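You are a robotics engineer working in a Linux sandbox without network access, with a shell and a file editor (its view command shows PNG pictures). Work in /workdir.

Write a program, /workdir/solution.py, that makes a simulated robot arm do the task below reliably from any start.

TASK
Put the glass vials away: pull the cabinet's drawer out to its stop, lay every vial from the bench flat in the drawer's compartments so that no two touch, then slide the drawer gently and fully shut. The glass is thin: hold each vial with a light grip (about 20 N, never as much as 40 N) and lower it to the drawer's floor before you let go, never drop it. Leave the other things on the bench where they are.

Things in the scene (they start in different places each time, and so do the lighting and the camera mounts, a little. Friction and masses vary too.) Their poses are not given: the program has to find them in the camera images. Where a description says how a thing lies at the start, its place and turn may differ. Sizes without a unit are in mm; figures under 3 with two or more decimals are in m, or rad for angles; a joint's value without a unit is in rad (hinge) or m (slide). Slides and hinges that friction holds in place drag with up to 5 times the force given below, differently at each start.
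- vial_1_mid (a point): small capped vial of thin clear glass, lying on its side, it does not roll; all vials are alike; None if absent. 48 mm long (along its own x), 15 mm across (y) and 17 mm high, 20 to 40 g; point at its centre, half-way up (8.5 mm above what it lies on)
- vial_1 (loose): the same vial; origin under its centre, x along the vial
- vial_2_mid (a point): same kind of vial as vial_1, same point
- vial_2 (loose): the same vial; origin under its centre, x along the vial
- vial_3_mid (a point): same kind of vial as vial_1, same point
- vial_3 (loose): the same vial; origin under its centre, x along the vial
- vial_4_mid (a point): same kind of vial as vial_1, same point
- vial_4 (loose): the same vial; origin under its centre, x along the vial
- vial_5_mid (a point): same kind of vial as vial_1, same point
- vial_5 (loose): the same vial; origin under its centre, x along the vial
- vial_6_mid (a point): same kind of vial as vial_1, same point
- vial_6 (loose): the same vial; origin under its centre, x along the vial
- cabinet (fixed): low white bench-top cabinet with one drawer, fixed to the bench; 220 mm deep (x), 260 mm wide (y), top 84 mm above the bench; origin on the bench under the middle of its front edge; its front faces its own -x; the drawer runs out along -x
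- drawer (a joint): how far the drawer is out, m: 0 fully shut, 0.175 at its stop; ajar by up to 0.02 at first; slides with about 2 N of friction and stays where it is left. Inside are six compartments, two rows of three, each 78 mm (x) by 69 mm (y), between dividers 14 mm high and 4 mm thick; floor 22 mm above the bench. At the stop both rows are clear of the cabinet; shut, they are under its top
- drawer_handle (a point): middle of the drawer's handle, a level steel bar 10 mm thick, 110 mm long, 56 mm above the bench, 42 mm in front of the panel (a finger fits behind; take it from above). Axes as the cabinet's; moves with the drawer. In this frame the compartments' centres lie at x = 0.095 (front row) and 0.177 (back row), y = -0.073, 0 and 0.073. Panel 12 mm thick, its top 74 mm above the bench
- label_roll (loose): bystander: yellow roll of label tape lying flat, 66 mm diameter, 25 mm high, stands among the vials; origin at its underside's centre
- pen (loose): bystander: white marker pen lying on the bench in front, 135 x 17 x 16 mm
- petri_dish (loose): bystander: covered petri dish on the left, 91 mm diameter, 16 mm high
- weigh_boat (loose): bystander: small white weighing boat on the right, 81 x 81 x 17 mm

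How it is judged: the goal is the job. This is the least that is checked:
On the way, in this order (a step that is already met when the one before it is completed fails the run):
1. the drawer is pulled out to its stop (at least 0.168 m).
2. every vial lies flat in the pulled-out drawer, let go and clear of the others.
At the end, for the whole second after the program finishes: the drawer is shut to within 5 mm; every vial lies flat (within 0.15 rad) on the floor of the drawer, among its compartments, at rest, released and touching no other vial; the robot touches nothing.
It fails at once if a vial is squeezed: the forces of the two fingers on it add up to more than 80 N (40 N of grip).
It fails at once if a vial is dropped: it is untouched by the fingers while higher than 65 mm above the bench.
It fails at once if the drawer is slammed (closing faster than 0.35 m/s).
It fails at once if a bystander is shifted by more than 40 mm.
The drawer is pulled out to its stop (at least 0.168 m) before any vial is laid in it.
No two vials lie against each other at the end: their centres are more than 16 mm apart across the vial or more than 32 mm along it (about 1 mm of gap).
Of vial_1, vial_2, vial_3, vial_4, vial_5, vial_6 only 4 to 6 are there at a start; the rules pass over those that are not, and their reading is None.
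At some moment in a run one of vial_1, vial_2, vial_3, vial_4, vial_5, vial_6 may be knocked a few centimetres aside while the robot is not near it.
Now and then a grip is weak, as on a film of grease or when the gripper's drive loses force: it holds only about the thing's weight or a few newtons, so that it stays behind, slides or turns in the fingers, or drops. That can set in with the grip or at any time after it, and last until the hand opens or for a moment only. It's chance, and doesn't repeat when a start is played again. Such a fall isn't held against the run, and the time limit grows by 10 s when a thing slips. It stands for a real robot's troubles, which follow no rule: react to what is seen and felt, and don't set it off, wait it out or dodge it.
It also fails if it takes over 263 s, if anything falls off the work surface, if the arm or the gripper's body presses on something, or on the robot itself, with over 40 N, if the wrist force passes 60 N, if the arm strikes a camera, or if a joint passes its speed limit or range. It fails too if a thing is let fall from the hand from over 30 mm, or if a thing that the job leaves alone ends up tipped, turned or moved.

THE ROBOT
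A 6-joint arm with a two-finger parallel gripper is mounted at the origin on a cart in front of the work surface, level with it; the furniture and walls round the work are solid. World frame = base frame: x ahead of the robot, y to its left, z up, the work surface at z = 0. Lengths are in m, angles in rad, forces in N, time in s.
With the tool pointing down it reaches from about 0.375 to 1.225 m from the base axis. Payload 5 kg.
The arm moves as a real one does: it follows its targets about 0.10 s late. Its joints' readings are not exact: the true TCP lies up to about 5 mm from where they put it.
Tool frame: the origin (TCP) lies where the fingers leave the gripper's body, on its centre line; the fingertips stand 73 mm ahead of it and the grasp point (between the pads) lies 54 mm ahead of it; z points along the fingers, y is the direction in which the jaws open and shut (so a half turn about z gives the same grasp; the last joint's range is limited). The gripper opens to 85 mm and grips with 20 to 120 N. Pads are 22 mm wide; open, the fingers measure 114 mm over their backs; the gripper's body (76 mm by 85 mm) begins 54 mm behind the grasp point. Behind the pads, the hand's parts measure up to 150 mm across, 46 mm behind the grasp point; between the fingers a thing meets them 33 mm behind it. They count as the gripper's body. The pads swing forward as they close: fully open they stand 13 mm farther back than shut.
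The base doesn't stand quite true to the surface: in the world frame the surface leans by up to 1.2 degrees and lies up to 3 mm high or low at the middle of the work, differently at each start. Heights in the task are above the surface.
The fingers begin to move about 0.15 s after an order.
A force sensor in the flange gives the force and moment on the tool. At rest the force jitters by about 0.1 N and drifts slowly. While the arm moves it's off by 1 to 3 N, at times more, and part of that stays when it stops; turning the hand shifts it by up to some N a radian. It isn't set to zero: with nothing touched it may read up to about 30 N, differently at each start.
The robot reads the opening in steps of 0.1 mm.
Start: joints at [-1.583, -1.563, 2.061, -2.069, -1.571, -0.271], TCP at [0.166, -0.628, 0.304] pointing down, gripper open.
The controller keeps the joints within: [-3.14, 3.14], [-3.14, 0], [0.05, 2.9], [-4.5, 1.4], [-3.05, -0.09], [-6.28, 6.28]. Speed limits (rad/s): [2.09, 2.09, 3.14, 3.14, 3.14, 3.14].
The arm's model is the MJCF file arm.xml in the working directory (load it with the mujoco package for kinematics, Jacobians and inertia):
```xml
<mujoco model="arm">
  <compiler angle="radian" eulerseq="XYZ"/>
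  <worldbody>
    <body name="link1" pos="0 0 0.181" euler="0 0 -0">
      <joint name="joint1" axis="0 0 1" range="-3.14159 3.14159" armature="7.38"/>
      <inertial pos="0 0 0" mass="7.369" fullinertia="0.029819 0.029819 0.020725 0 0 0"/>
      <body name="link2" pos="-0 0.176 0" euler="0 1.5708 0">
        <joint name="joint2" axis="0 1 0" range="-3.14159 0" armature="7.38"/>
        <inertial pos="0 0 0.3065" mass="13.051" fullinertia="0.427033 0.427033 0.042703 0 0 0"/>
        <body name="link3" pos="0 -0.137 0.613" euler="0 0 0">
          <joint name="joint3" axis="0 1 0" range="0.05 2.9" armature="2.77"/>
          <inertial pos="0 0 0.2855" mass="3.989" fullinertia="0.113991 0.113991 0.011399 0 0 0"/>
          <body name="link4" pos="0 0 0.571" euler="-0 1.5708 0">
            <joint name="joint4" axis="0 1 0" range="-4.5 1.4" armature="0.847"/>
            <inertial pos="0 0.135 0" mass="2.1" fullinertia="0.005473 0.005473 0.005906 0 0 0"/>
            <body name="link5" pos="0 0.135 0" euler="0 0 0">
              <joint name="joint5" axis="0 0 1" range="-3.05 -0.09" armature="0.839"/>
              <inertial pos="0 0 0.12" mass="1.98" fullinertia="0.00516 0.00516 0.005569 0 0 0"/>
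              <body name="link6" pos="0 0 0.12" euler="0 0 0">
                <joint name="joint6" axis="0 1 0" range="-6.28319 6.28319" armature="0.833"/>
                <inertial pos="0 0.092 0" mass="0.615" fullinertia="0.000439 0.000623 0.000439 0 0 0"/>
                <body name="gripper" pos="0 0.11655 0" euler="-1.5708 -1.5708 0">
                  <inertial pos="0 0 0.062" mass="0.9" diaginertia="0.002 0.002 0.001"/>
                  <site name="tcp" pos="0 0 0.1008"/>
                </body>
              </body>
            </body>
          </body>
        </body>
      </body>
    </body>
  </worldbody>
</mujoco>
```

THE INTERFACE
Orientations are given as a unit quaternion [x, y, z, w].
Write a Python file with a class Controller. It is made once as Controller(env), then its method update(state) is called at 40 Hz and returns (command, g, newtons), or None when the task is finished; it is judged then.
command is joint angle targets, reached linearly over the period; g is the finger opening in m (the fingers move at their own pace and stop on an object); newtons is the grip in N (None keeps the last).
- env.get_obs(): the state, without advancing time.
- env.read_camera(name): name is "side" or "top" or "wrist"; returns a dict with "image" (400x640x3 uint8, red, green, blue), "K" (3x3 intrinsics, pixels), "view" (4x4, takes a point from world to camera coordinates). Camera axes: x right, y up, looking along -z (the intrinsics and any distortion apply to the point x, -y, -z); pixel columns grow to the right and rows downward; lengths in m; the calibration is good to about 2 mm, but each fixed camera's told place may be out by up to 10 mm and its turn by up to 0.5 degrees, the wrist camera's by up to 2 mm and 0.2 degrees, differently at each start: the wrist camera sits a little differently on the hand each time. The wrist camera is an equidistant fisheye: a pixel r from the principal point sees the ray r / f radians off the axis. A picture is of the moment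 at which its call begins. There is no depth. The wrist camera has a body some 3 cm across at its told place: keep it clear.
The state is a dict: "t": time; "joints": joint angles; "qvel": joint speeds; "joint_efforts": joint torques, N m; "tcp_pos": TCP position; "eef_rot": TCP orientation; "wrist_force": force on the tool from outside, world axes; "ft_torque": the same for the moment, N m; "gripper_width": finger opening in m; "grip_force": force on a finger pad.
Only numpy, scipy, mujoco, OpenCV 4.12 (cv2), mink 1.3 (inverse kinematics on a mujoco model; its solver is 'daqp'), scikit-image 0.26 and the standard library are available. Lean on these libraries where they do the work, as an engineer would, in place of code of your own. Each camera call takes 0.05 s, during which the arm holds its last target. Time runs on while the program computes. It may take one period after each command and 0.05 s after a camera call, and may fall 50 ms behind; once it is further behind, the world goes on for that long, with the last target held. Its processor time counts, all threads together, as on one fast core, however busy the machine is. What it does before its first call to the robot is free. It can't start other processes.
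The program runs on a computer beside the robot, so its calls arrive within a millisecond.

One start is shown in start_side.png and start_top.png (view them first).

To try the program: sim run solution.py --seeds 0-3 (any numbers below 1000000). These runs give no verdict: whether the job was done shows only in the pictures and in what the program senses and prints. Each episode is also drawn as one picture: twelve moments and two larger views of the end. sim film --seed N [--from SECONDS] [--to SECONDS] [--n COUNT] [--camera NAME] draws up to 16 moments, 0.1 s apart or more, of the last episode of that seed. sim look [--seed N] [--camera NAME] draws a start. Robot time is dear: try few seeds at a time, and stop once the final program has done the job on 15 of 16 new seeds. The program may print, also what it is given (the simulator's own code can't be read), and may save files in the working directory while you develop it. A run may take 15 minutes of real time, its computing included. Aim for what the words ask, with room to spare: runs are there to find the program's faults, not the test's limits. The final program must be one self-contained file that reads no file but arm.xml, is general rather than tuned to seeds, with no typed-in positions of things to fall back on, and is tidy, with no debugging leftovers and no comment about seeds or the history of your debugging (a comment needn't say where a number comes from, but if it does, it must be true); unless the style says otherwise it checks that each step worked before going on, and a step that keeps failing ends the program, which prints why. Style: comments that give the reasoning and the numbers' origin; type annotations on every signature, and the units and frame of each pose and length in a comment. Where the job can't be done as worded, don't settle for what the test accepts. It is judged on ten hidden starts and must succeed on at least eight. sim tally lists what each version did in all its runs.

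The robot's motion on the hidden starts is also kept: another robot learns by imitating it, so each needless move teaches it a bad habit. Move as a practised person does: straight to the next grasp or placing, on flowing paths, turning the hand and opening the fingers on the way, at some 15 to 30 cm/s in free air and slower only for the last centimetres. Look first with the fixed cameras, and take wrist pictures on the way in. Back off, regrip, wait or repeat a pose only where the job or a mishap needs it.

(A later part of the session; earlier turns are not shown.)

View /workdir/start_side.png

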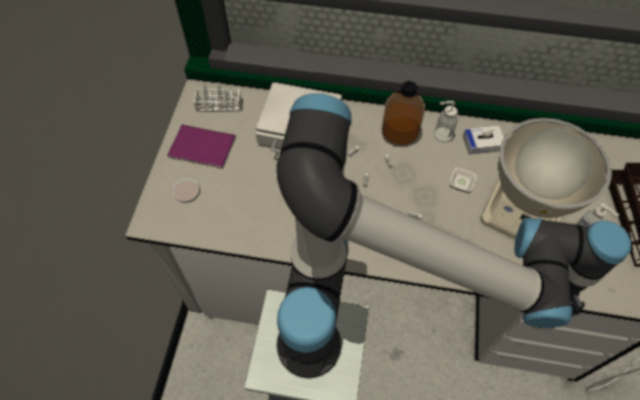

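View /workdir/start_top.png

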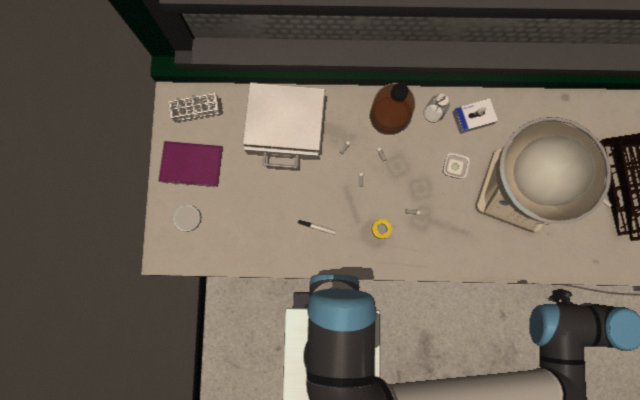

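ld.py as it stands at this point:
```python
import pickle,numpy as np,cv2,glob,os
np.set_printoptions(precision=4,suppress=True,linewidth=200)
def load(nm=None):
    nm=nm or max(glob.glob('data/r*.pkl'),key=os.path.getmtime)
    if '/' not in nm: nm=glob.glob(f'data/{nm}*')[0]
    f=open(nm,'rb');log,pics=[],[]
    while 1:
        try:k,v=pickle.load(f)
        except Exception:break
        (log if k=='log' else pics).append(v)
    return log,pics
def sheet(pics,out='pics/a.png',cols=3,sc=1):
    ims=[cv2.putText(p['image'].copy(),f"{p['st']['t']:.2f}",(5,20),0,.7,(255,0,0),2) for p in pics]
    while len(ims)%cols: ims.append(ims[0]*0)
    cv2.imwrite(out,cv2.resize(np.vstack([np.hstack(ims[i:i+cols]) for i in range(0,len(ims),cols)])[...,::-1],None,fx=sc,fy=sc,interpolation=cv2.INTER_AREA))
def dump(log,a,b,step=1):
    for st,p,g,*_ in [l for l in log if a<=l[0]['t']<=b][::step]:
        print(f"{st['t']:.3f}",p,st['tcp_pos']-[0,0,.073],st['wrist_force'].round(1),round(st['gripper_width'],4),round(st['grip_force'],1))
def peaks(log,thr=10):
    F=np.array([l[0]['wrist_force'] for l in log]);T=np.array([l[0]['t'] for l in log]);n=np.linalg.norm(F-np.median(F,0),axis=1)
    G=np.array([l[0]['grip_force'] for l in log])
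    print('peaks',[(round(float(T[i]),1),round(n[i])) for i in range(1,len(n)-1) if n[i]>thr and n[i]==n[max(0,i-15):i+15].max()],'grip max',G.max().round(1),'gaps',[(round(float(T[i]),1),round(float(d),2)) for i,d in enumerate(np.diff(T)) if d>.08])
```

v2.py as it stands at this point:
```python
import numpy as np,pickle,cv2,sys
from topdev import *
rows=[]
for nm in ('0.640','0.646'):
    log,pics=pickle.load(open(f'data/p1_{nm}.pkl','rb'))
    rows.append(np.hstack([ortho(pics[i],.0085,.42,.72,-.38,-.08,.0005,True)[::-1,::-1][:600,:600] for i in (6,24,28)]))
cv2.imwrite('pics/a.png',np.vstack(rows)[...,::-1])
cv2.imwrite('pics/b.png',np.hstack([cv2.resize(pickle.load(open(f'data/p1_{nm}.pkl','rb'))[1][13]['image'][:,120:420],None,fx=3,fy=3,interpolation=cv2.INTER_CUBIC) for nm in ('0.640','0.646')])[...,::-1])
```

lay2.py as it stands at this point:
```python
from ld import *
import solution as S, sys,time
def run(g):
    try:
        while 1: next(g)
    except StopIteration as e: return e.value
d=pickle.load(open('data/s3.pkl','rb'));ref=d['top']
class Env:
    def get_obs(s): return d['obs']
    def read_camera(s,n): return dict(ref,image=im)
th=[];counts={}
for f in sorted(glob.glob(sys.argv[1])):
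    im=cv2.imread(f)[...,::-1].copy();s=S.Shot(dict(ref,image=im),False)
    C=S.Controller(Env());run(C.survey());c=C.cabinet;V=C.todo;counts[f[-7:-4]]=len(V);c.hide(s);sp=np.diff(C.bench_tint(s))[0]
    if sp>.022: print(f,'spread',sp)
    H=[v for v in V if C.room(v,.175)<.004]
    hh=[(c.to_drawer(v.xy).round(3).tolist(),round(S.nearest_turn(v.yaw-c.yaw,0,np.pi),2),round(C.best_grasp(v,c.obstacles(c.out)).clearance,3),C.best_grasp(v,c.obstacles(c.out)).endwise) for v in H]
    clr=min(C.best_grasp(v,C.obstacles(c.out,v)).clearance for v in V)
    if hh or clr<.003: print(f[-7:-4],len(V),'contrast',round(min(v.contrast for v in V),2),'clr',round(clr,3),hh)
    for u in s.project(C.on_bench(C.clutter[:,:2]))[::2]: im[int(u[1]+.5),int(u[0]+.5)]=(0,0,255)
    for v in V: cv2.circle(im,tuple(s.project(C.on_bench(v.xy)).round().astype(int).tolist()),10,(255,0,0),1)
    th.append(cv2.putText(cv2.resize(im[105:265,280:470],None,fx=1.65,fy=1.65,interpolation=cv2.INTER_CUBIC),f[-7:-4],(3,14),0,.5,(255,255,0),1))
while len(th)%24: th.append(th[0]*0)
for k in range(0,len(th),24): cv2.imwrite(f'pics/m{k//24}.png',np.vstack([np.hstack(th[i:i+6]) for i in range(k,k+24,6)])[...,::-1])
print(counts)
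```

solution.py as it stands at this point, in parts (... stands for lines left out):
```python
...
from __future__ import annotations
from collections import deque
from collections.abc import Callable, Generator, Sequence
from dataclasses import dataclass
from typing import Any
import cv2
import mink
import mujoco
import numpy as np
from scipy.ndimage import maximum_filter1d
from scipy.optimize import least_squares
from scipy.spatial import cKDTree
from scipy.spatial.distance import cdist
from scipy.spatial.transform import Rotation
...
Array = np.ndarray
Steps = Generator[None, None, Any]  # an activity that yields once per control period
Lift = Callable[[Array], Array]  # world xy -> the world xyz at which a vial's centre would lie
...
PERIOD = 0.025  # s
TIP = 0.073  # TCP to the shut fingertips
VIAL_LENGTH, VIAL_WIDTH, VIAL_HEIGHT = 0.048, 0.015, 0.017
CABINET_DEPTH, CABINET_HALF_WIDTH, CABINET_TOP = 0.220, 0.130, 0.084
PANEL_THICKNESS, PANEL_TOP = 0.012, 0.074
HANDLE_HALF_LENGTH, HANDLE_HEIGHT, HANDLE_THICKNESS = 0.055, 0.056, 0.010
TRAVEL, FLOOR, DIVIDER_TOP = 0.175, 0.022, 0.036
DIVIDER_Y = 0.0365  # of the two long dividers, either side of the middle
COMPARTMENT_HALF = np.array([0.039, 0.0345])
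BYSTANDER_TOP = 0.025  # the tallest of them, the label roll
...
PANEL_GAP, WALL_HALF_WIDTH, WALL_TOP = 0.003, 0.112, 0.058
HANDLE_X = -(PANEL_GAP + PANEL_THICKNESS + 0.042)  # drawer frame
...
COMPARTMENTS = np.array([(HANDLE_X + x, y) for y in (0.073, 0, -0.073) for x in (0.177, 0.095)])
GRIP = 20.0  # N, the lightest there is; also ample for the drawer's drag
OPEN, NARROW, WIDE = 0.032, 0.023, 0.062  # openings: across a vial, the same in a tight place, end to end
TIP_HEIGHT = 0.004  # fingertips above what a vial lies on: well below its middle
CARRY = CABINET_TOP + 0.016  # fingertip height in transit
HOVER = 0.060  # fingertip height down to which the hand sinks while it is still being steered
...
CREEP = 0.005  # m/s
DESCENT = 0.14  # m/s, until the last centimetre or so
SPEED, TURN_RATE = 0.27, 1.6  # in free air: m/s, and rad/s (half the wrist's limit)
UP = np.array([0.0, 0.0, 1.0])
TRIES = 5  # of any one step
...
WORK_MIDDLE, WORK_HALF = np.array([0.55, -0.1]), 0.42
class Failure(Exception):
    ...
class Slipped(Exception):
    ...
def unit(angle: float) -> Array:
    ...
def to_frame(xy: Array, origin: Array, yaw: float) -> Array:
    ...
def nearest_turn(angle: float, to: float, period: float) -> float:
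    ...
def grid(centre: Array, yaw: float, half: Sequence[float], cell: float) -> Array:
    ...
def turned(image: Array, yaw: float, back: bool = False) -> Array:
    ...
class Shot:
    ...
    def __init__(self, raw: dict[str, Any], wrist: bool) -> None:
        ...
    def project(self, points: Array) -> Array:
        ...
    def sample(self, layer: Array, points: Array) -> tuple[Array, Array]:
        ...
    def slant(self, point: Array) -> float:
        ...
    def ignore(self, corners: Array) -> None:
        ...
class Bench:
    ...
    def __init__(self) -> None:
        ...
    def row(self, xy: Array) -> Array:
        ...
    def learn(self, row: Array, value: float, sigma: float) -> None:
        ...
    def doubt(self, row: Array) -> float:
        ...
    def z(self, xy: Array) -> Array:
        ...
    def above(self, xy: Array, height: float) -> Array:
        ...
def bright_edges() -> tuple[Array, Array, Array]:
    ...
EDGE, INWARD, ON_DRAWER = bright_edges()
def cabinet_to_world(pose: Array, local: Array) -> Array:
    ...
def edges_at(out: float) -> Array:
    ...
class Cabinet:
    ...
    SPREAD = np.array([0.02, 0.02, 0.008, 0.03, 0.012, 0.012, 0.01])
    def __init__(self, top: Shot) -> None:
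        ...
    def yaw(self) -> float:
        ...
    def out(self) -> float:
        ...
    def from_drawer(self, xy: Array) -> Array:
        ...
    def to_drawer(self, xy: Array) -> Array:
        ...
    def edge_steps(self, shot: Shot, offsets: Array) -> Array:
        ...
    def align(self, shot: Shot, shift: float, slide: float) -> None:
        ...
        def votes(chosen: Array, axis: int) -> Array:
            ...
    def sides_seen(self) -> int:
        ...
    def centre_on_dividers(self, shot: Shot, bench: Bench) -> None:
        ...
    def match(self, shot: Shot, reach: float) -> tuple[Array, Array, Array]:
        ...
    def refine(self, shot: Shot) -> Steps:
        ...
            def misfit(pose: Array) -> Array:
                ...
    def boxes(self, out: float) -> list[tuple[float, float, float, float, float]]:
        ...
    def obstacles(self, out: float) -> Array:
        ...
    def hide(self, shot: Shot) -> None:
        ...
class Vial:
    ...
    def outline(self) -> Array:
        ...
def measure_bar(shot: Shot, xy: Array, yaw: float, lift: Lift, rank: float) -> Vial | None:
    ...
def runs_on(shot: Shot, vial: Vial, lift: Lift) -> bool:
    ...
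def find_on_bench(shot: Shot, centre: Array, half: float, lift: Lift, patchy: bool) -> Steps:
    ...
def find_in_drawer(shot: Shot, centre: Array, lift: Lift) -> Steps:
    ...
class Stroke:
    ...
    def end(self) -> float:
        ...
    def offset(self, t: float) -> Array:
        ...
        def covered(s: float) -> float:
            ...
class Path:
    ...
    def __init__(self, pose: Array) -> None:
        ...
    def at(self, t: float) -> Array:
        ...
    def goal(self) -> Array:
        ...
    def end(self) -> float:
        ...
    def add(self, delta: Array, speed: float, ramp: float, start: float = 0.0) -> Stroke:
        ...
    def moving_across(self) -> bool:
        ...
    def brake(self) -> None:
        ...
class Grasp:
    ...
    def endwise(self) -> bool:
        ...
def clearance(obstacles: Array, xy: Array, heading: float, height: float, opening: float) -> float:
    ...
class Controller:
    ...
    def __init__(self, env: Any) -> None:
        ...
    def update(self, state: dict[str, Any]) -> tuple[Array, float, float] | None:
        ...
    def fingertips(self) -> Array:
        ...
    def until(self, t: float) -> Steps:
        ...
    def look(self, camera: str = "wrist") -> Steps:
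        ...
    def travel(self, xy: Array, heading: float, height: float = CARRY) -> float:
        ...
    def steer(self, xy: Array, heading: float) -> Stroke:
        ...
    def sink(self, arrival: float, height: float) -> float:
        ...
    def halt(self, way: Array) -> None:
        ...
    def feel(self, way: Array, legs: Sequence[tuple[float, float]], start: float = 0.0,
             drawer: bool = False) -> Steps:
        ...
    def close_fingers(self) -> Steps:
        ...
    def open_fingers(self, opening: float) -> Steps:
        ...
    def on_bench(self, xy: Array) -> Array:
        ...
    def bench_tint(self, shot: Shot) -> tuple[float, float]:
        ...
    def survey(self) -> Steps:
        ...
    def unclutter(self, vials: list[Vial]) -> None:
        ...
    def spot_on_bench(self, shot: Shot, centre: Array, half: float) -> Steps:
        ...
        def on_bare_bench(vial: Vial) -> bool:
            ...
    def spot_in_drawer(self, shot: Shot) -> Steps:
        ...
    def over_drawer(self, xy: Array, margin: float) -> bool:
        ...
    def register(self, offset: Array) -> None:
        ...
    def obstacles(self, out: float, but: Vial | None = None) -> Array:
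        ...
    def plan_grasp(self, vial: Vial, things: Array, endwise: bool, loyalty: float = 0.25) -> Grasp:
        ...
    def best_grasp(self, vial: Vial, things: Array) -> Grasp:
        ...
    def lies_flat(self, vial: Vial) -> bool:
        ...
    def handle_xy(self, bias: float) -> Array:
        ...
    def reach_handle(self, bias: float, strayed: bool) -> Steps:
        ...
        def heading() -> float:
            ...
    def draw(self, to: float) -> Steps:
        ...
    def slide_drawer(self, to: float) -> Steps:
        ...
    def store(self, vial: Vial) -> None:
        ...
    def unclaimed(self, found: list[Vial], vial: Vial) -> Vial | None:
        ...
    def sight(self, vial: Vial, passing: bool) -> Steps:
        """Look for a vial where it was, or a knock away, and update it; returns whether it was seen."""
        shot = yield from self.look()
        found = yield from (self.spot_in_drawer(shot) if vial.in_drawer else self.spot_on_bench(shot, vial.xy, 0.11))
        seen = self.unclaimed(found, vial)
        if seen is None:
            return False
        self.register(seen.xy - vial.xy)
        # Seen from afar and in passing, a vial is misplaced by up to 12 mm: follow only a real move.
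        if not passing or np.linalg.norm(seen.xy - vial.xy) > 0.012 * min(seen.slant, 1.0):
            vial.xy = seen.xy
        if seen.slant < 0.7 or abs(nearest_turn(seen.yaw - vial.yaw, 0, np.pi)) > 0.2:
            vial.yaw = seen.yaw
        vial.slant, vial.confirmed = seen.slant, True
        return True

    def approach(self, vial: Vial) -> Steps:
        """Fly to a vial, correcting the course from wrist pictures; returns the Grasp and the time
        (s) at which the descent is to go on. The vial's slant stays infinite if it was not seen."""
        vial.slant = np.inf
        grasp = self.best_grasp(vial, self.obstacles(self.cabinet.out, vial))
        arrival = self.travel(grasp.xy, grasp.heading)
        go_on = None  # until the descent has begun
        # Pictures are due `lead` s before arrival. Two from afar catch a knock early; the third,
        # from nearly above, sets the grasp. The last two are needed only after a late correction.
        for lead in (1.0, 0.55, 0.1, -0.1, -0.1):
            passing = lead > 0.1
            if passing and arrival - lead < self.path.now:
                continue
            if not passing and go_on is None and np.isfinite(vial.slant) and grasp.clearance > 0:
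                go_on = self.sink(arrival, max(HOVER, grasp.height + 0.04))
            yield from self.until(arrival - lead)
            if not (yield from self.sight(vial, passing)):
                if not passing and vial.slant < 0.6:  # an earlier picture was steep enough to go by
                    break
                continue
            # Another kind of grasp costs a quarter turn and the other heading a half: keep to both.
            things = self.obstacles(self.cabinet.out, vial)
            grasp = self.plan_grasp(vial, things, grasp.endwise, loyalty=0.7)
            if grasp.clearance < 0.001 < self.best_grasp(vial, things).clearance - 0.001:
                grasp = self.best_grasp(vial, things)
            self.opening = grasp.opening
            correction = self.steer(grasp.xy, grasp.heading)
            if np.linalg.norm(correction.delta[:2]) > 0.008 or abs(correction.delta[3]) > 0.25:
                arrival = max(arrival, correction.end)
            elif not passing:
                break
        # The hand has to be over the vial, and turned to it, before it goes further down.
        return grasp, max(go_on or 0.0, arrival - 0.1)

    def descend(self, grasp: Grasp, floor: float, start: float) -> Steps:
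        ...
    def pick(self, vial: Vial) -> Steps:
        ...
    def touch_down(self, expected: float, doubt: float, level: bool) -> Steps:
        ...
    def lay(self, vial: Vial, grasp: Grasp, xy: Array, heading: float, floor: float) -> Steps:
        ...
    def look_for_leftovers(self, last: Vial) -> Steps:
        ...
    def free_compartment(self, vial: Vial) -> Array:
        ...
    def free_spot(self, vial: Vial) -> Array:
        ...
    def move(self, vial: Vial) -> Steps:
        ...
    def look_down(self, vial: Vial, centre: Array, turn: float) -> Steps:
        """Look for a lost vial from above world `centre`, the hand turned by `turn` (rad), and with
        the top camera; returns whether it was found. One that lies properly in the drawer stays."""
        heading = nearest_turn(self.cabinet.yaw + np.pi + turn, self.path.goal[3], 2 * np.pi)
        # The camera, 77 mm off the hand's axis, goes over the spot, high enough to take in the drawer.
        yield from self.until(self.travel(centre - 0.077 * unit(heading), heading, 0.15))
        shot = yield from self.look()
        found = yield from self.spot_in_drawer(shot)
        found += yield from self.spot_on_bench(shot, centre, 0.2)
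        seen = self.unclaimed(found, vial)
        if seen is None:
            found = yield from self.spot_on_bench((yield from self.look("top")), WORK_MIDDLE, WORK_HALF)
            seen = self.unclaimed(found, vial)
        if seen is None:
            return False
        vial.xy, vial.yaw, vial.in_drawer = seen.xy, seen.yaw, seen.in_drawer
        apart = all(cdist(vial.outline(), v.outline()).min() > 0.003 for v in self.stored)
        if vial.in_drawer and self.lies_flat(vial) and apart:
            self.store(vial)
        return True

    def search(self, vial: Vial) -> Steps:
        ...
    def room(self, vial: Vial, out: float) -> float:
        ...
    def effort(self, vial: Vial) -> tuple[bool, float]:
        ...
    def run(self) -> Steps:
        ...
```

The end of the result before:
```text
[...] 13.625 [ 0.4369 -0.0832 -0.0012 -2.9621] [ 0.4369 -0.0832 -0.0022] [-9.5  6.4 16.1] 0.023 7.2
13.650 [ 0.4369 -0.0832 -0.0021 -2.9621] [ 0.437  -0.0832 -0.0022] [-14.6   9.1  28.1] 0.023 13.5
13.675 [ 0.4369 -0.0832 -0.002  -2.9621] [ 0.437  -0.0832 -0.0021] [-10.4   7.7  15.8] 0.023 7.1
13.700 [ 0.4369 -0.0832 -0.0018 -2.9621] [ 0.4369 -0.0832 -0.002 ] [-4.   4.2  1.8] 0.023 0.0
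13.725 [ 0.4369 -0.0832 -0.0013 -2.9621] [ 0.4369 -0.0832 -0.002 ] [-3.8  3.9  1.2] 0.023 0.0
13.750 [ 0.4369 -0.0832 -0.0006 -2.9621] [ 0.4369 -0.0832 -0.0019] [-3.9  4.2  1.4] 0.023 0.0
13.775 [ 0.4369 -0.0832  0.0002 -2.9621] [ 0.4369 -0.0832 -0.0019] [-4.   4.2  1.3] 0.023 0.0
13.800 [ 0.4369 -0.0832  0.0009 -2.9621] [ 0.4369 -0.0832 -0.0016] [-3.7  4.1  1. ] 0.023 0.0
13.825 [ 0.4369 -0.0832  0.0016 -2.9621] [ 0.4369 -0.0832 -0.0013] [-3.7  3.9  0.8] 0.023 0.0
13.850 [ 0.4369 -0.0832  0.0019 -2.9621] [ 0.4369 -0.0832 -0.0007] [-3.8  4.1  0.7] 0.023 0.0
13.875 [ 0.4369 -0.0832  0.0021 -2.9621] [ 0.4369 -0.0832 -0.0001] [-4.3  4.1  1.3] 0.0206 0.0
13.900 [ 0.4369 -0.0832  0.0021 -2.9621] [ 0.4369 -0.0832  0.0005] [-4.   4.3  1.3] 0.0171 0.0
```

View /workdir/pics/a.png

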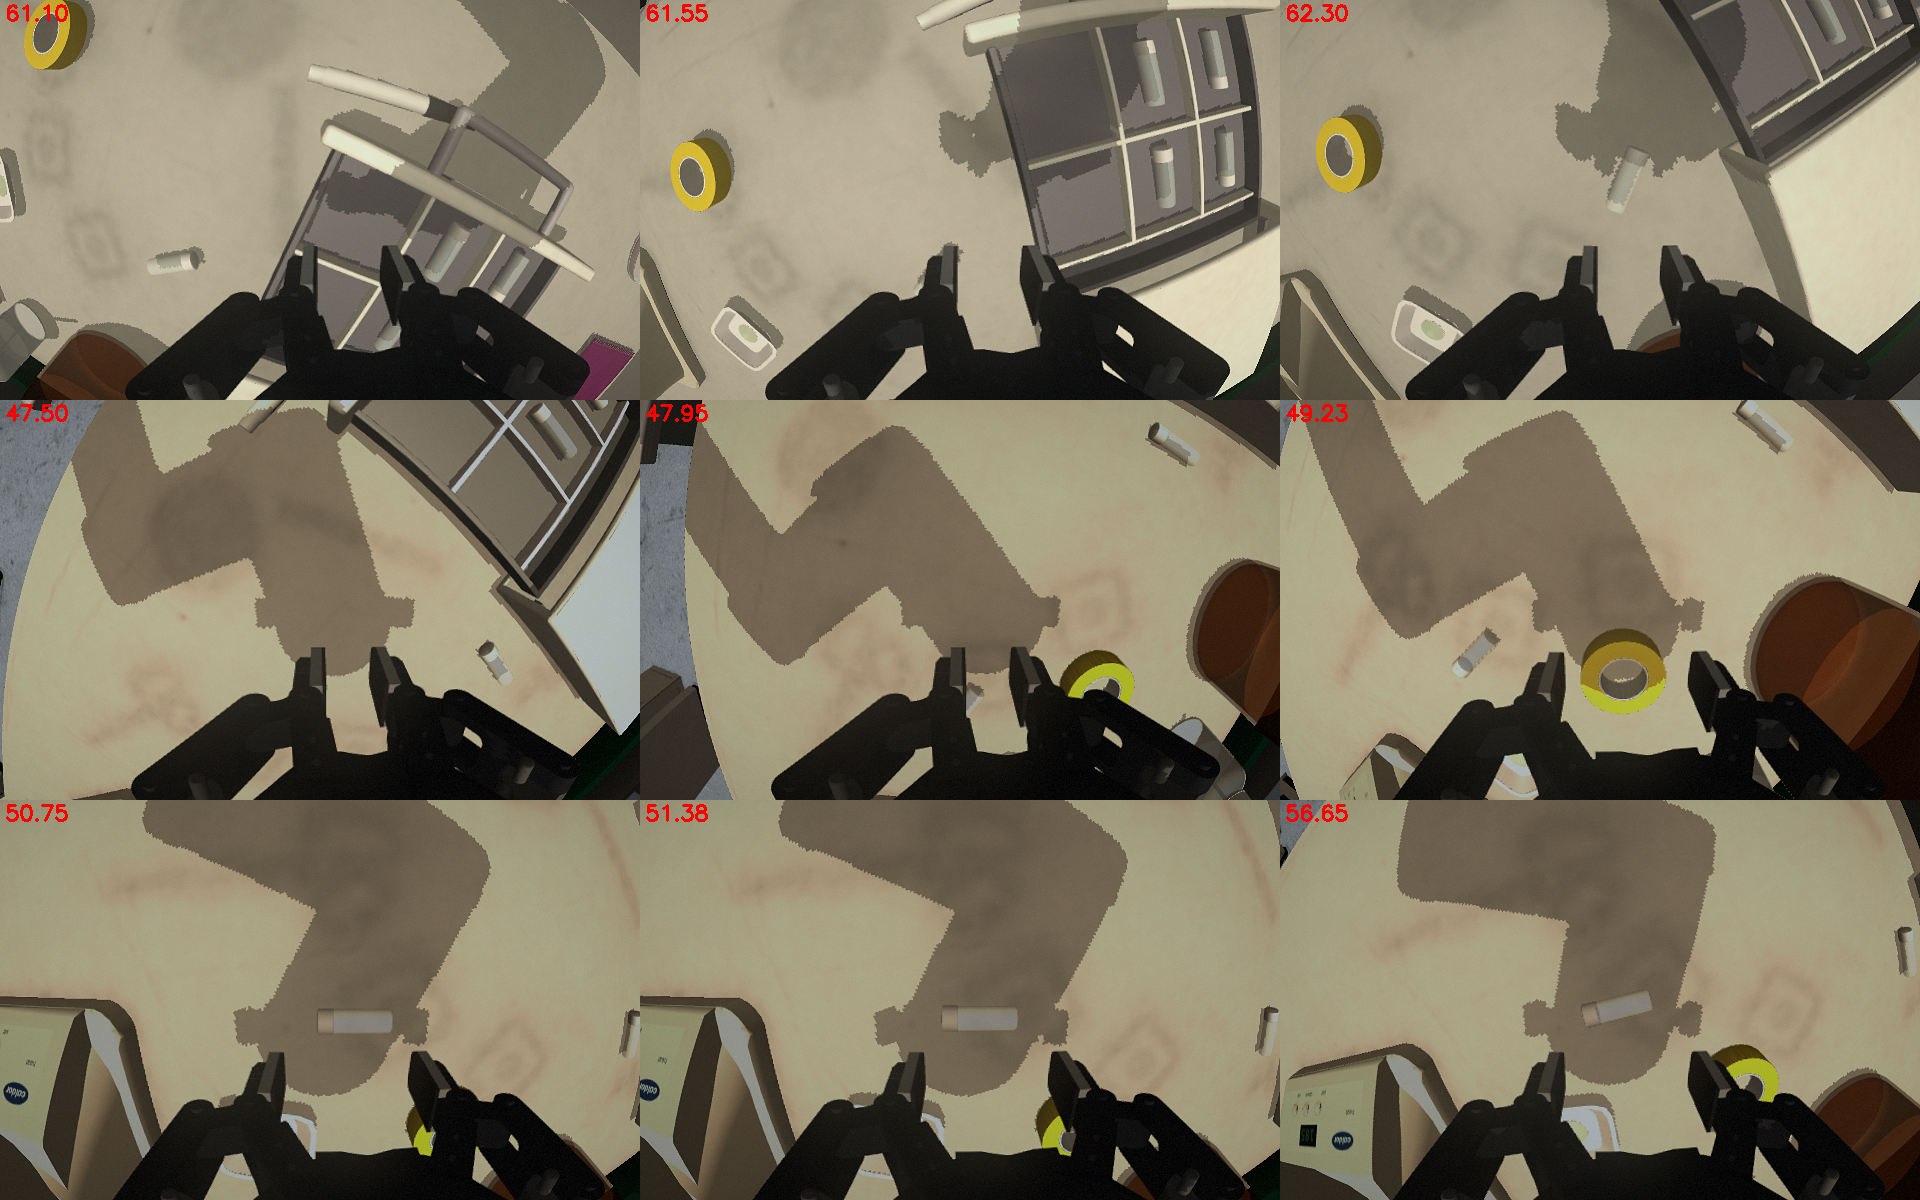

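```bash
cd /workdir && cat > ed.py <<'EOF'
s = open('solution.py').read()
def rep(a, b, n=1):
    global s
    assert s.count(a) == n, (s.count(a), a)
    s = s.replace(a, b)
rep('''        seen = self.unclaimed(found, vial)
        if seen is None:
            return False
        self.register(''', '''        seen = self.unclaimed(found, vial)
        # While its place is hidden, behind a finger say, a picture cannot tell that it has moved.
        place = self.bench.above(vial.outline()[None], FLOOR * vial.in_drawer + VIAL_HEIGHT / 2)
        if seen is None or (passing and shot.sample(shot.tint, place)[1].mean() > 0.2):
            return False
        self.register(''')
rep('''            # Another kind of grasp costs a quarter turn and the other heading a half: keep to both.''',
    '''            # The other heading costs a half turn and the other kind of grasp a quarter, so both
            # change only for a clear gain.''')
rep('''            if grasp.clearance < 0.001 < self.best_grasp(vial, things).clearance - 0.001:
                grasp = self.best_grasp(vial, things)
''', '''            if grasp.endwise or grasp.clearance < 0.001:
                other = self.plan_grasp(vial, things, not grasp.endwise)
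                if other.clearance > (0.005 if grasp.endwise else 0.002):
                    grasp = other
''')
open('solution.py', 'w').write(s)
EOF
python ed.py; sed -n '/    def approach/,/    def descend/p' solution.py; sim run solution.py --seeds 500-503
```

```text
    def approach(self, vial: Vial) -> Steps:
        """Fly to a vial, correcting the course from wrist pictures; returns the Grasp and the time
        (s) at which the descent is to go on. The vial's slant stays infinite if it was not seen."""
        vial.slant = np.inf
        grasp = self.best_grasp(vial, self.obstacles(self.cabinet.out, vial))
        arrival = self.travel(grasp.xy, grasp.heading)
        go_on = None  # until the descent has begun
        # Pictures are due `lead` s before arrival. Two from afar catch a knock early; the third,
        # from nearly above, sets the grasp. The last two are needed only after a late correction.
        for lead in (1.0, 0.55, 0.1, -0.1, -0.1):
            passing = lead > 0.1
            if passing and arrival - lead < self.path.now:
                continue
            if not passing and go_on is None and np.isfinite(vial.slant) and grasp.clearance > 0:
                go_on = self.sink(arrival, max(HOVER, grasp.height + 0.04))
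            yield from self.until(arrival - lead)
            if not (yield from self.sight(vial, passing)):
                if not passing and vial.slant < 0.6:  # an earlier picture was steep enough to go by
                    break
                continue
            # The other heading costs a half turn and the other kind of grasp a quarter, so both
            # change only for a clear gain.
            things = self.obstacles(self.cabinet.out, vial)
            grasp = self.plan_grasp(vial, things, grasp.endwise, loyalty=0.7)
            if grasp.endwise or grasp.clearance < 0.001:
                other = self.plan_grasp(vial, things, not grasp.endwise)
                if other.clearance > (0.005 if grasp.endwise else 0.002):
                    grasp = other
            self.opening = grasp.opening
            correction = self.steer(grasp.xy, grasp.heading)
            if np.linalg.norm(correction.delta[:2]) > 0.008 or abs(correction.delta[3]) > 0.25:
                arrival = max(arrival, correction.end)
            elif not passing:
                break
        # The hand has to be over the vial, and turned to it, before it goes further down.
        return grasp, max(go_on or 0.0, arrival - 0.1)

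    def descend(self, grasp: Grasp, floor: float, start: float) -> Steps:
seed 500: ran (66.58 s)
  peaks (forces smoothed over 0.04 s; joint_speed as a share of its limit): {'wrist_N': 16.18, 'joint_speed': 0.55}
  printed:
    Done: 6 vials are in the drawer, and it is shut.
seed 501: ran (114.15 s)
  peaks (forces smoothed over 0.04 s; joint_speed as a share of its limit): {'wrist_N': 20.93, 'joint_speed': 0.67}
  printed:
    A vial is not where it was; looking for it.
    What the top camera took for a vial is not there.
    A vial is not where it was; looking for it.
    What the top camera took for a vial is not there.
    Done: 4 vials are in the drawer, and it is shut.
seed 502: ran (64.0 s, 0.05 s of it while the program computed)
  peaks (forces smoothed over 0.04 s; joint_speed as a share of its limit): {'wrist_N': 21.19, 'joint_speed': 0.49}
  printed:
    Done: 5 vials are in the drawer, and it is shut.
seed 503: ran (20.96 s, 0.08 s of it while the program computed)
  peaks (forces smoothed over 0.04 s; joint_speed as a share of its limit): {'wrist_N': 9.94, 'joint_speed': 0.6}
  printed:
    A vial is not where it was; looking for it.
    Stopped: there is no room on the bench to set a vial aside
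seed 500 drawn, picture: /workdir/pics/film_37_500.png
seed 501 drawn, picture: /workdir/pics/film_37_501.png
seed 502 drawn, picture: /workdir/pics/film_37_502.png
seed 503 drawn, picture: /workdir/pics/film_37_503.png
4 run
```

```bash
cd /workdir && mkdir -p looks3; for s in 500 501 502 503; do f=$(sim look --seed $s --camera top | grep -o '/workdir.*png'); mv $f looks3/$s.png; done; sed -i 's/im\[105:265,280:470\],None,fx=1.65,fy=1.65/im[105:265,280:470] if len(sys.argv)<3 else im[60:300,180:520],None,fx=1.65,fy=1.65/' lay2.py; python lay2.py 'looks3/*.png' w; python -c "
import cv2,numpy as np;m=cv2.imread('pics/m0.png');h=m.shape[0]//4;w=m.shape[1]//6;cv2.imwrite('pics/a.png',cv2.resize(np.vstack([m[:h,:2*w],m[:h,2*w:4*w]]),None,fx=1.5,fy=1.5))"
```

View /workdir/pics/a.png

View /workdir/pics/film_37_501.png

View /workdir/pics/film_37_503.png

```text
503 7 contrast 0.13 clr 0.016 [([-0.23, -0.046], 1.18, 0.05, False), ([-0.054, -0.132], 0.49, 0.016, False)]
{'500': 6, '501': 6, '502': 5, '503': 7}
```

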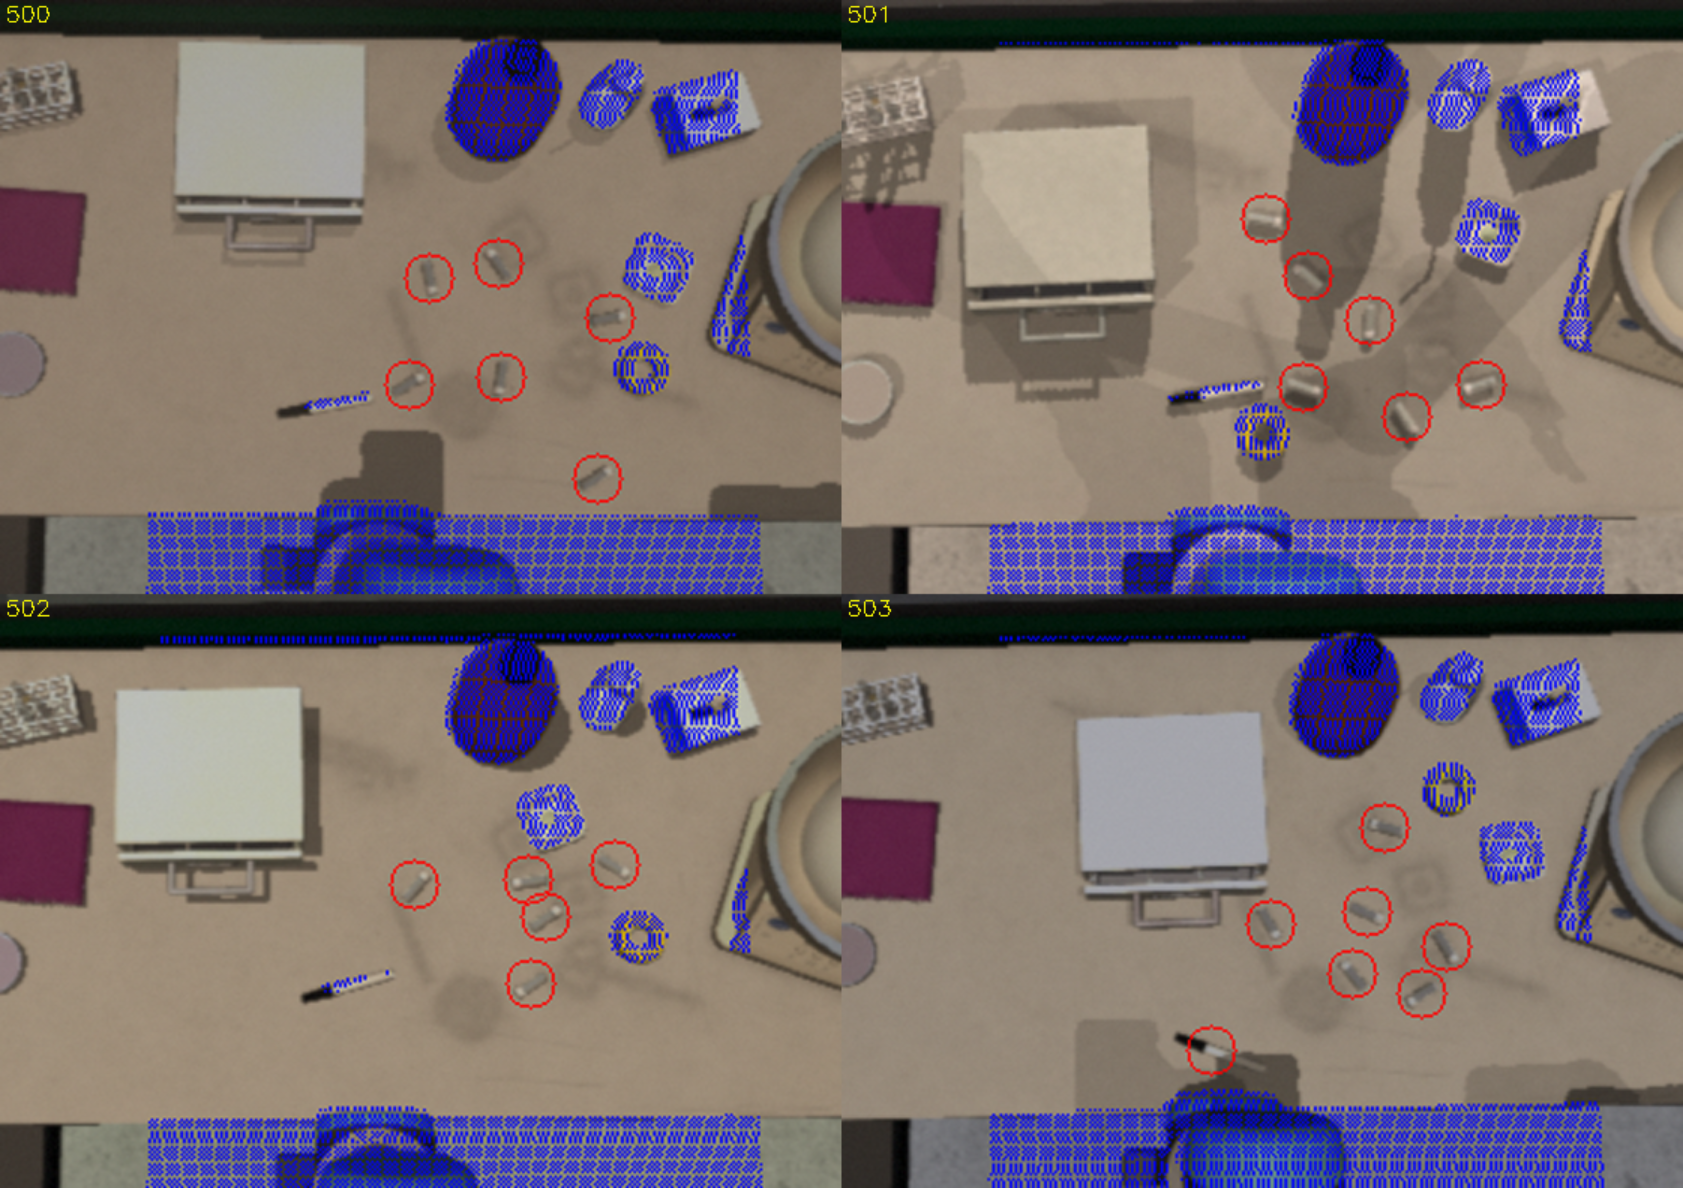

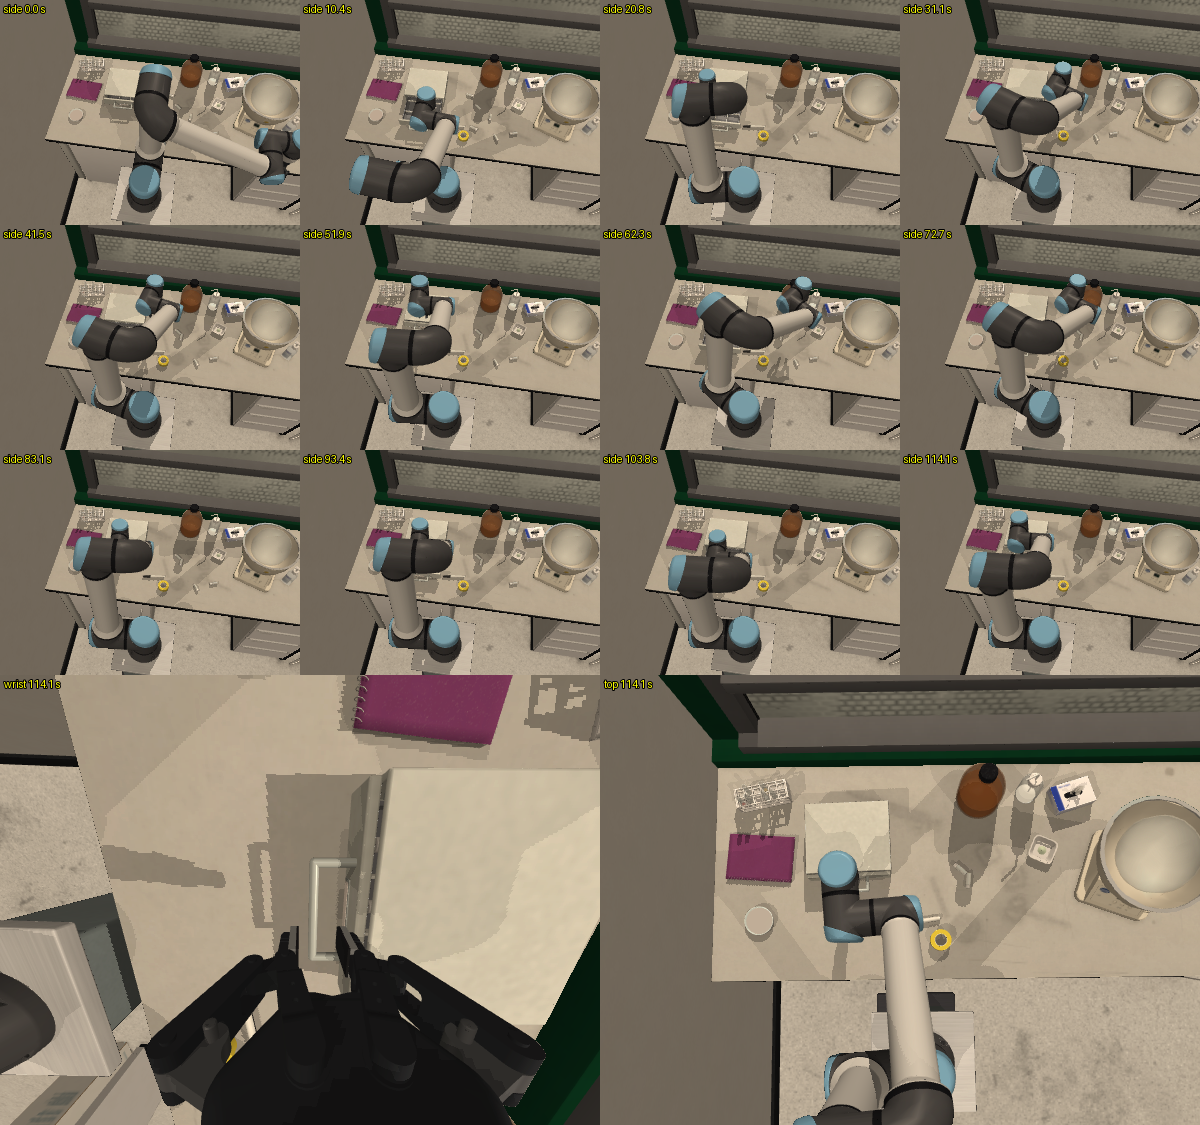

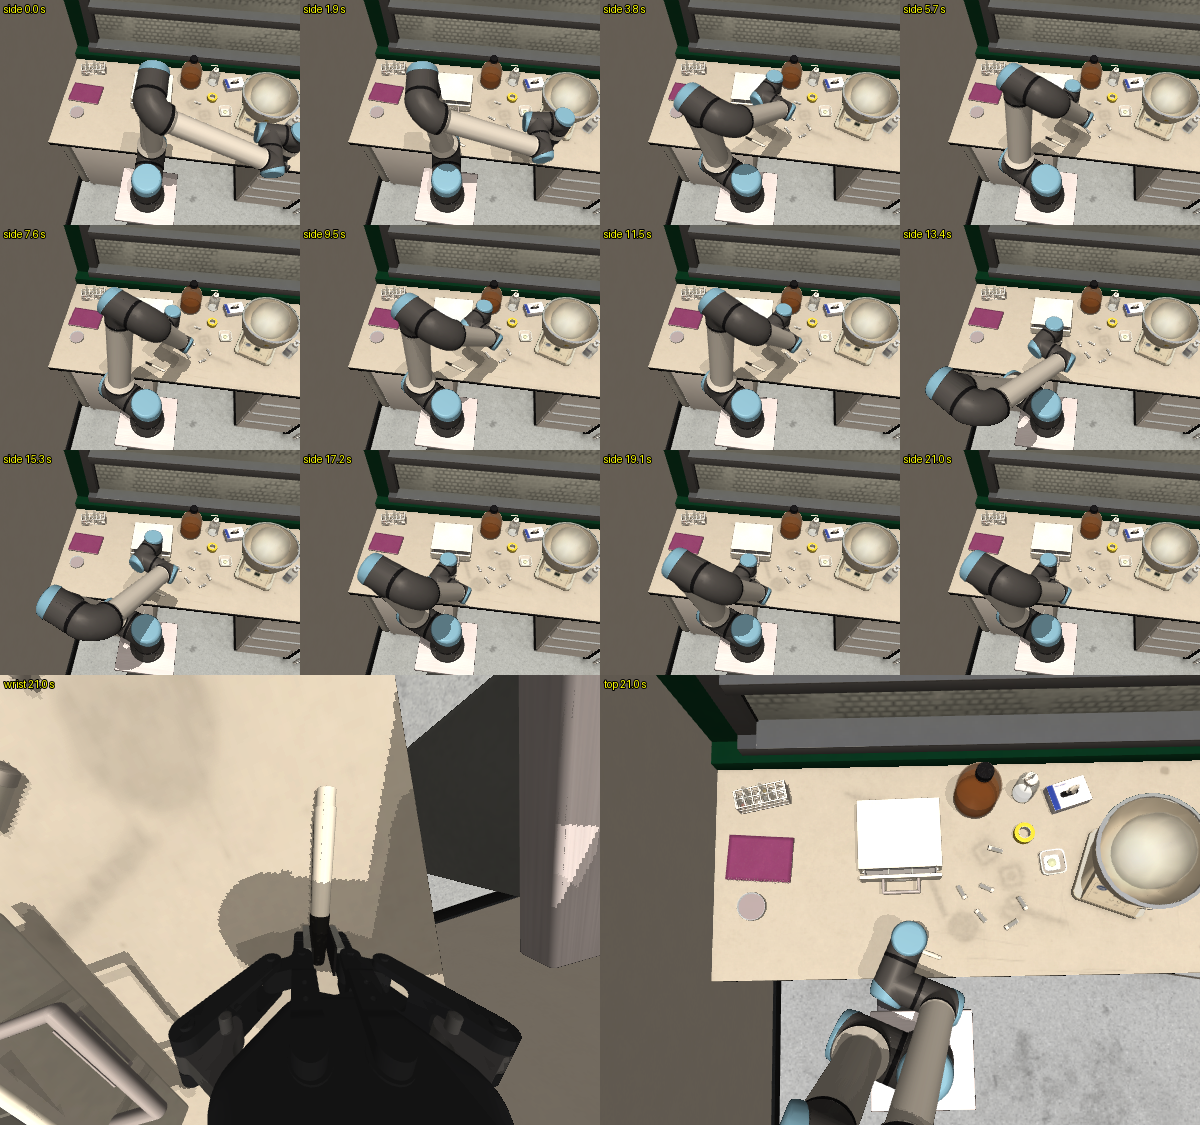

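```bash
cd /workdir && (cat solution.py; sed "s/        return r$/        return r/" rec.txt; echo "
_C2 = Controller
class Controller(_C2):
    def update(s, st):
        return None if st['t'] > 38 else super().update(st)") > dev.py; sim run dev.py --seeds 501 | cut -c1-120; python -c "
from ld import *
log,pics=load();sheet([p for p in pics if p['st']['t']>22][:9])"
```

View /workdir/pics/a.png

```text
seed 501: ran (39.33 s)
  peaks (forces smoothed over 0.04 s; joint_speed as a share of its limit): {'wrist_N': 20.29, 'joint_speed': 0.53}
  printed:
    data/r30063_57.pkl
      4.8-5.4 feel empty False h=43.6 legs [45.8] plane [-0.0009 -0.0003 -0.0032]  
      5.8 grip 0.0090 26.9
      5.8-9.2 feel drawer True h=40.2 legs [144. 151. 166.] plane [-0.0009 -0.0003 -0.0032] out -0.1742 [ 0.5816  0.2173
      10.6 sight False [ 0.4444 -0.1207] [0. 0.] inf
      11.2 sight True [ 0.4366 -0.1212] [-7.9 -0.5] 0.12
      11.6 sight True [ 0.4364 -0.1195] [-0.2  1.6] 0.34
      11.6-14.6 feel empty True h=-0.9 legs [50.2 72. ] plane [-0.0008 -0.0007 -0.0032]  
      14.9 grip 0.0143 25.1
      17.3-21.1 feel held True h=18.7 legs [10. 59.] plane [-0.001  -0.0007 -0.0028]  
      22.8 sight True [ 0.6873 -0.0715] [0. 0.] 0.88
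      23.3 sight True [ 0.6812 -0.0732] [-6.1 -1.6] 0.29
      23.7 sight True [ 0.6808 -0.0715] [-0.3  1.7] 0.33
      23.7-24.9 feel empty False h=4.2 legs [54. 56.] plane [-0.001  -0.0007 -0.0028]  
      25.2 grip 0.0143 23.5
      27.6-30.8 feel held True h=25.6 legs [ 9.9 58.9] plane [-0.001  -0.0007 -0.0028]  
      32.6 sight False [ 0.6023 -0.1325] [0. 0.] inf
      33.0 sight False [ 0.6023 -0.1325] [0. 0.] inf
      33.5 sight False [ 0.6023 -0.1325] [0. 0.] inf
      33.7 sight False [ 0.6023 -0.1325] [0. 0.] inf
      33.8 sight False [ 0.6023 -0.1325] [0. 0.] inf
    A vial is not where it was; looking for it.
seed 501 drawn, picture: /workdir/pics/film_38_501.png
1 run
```

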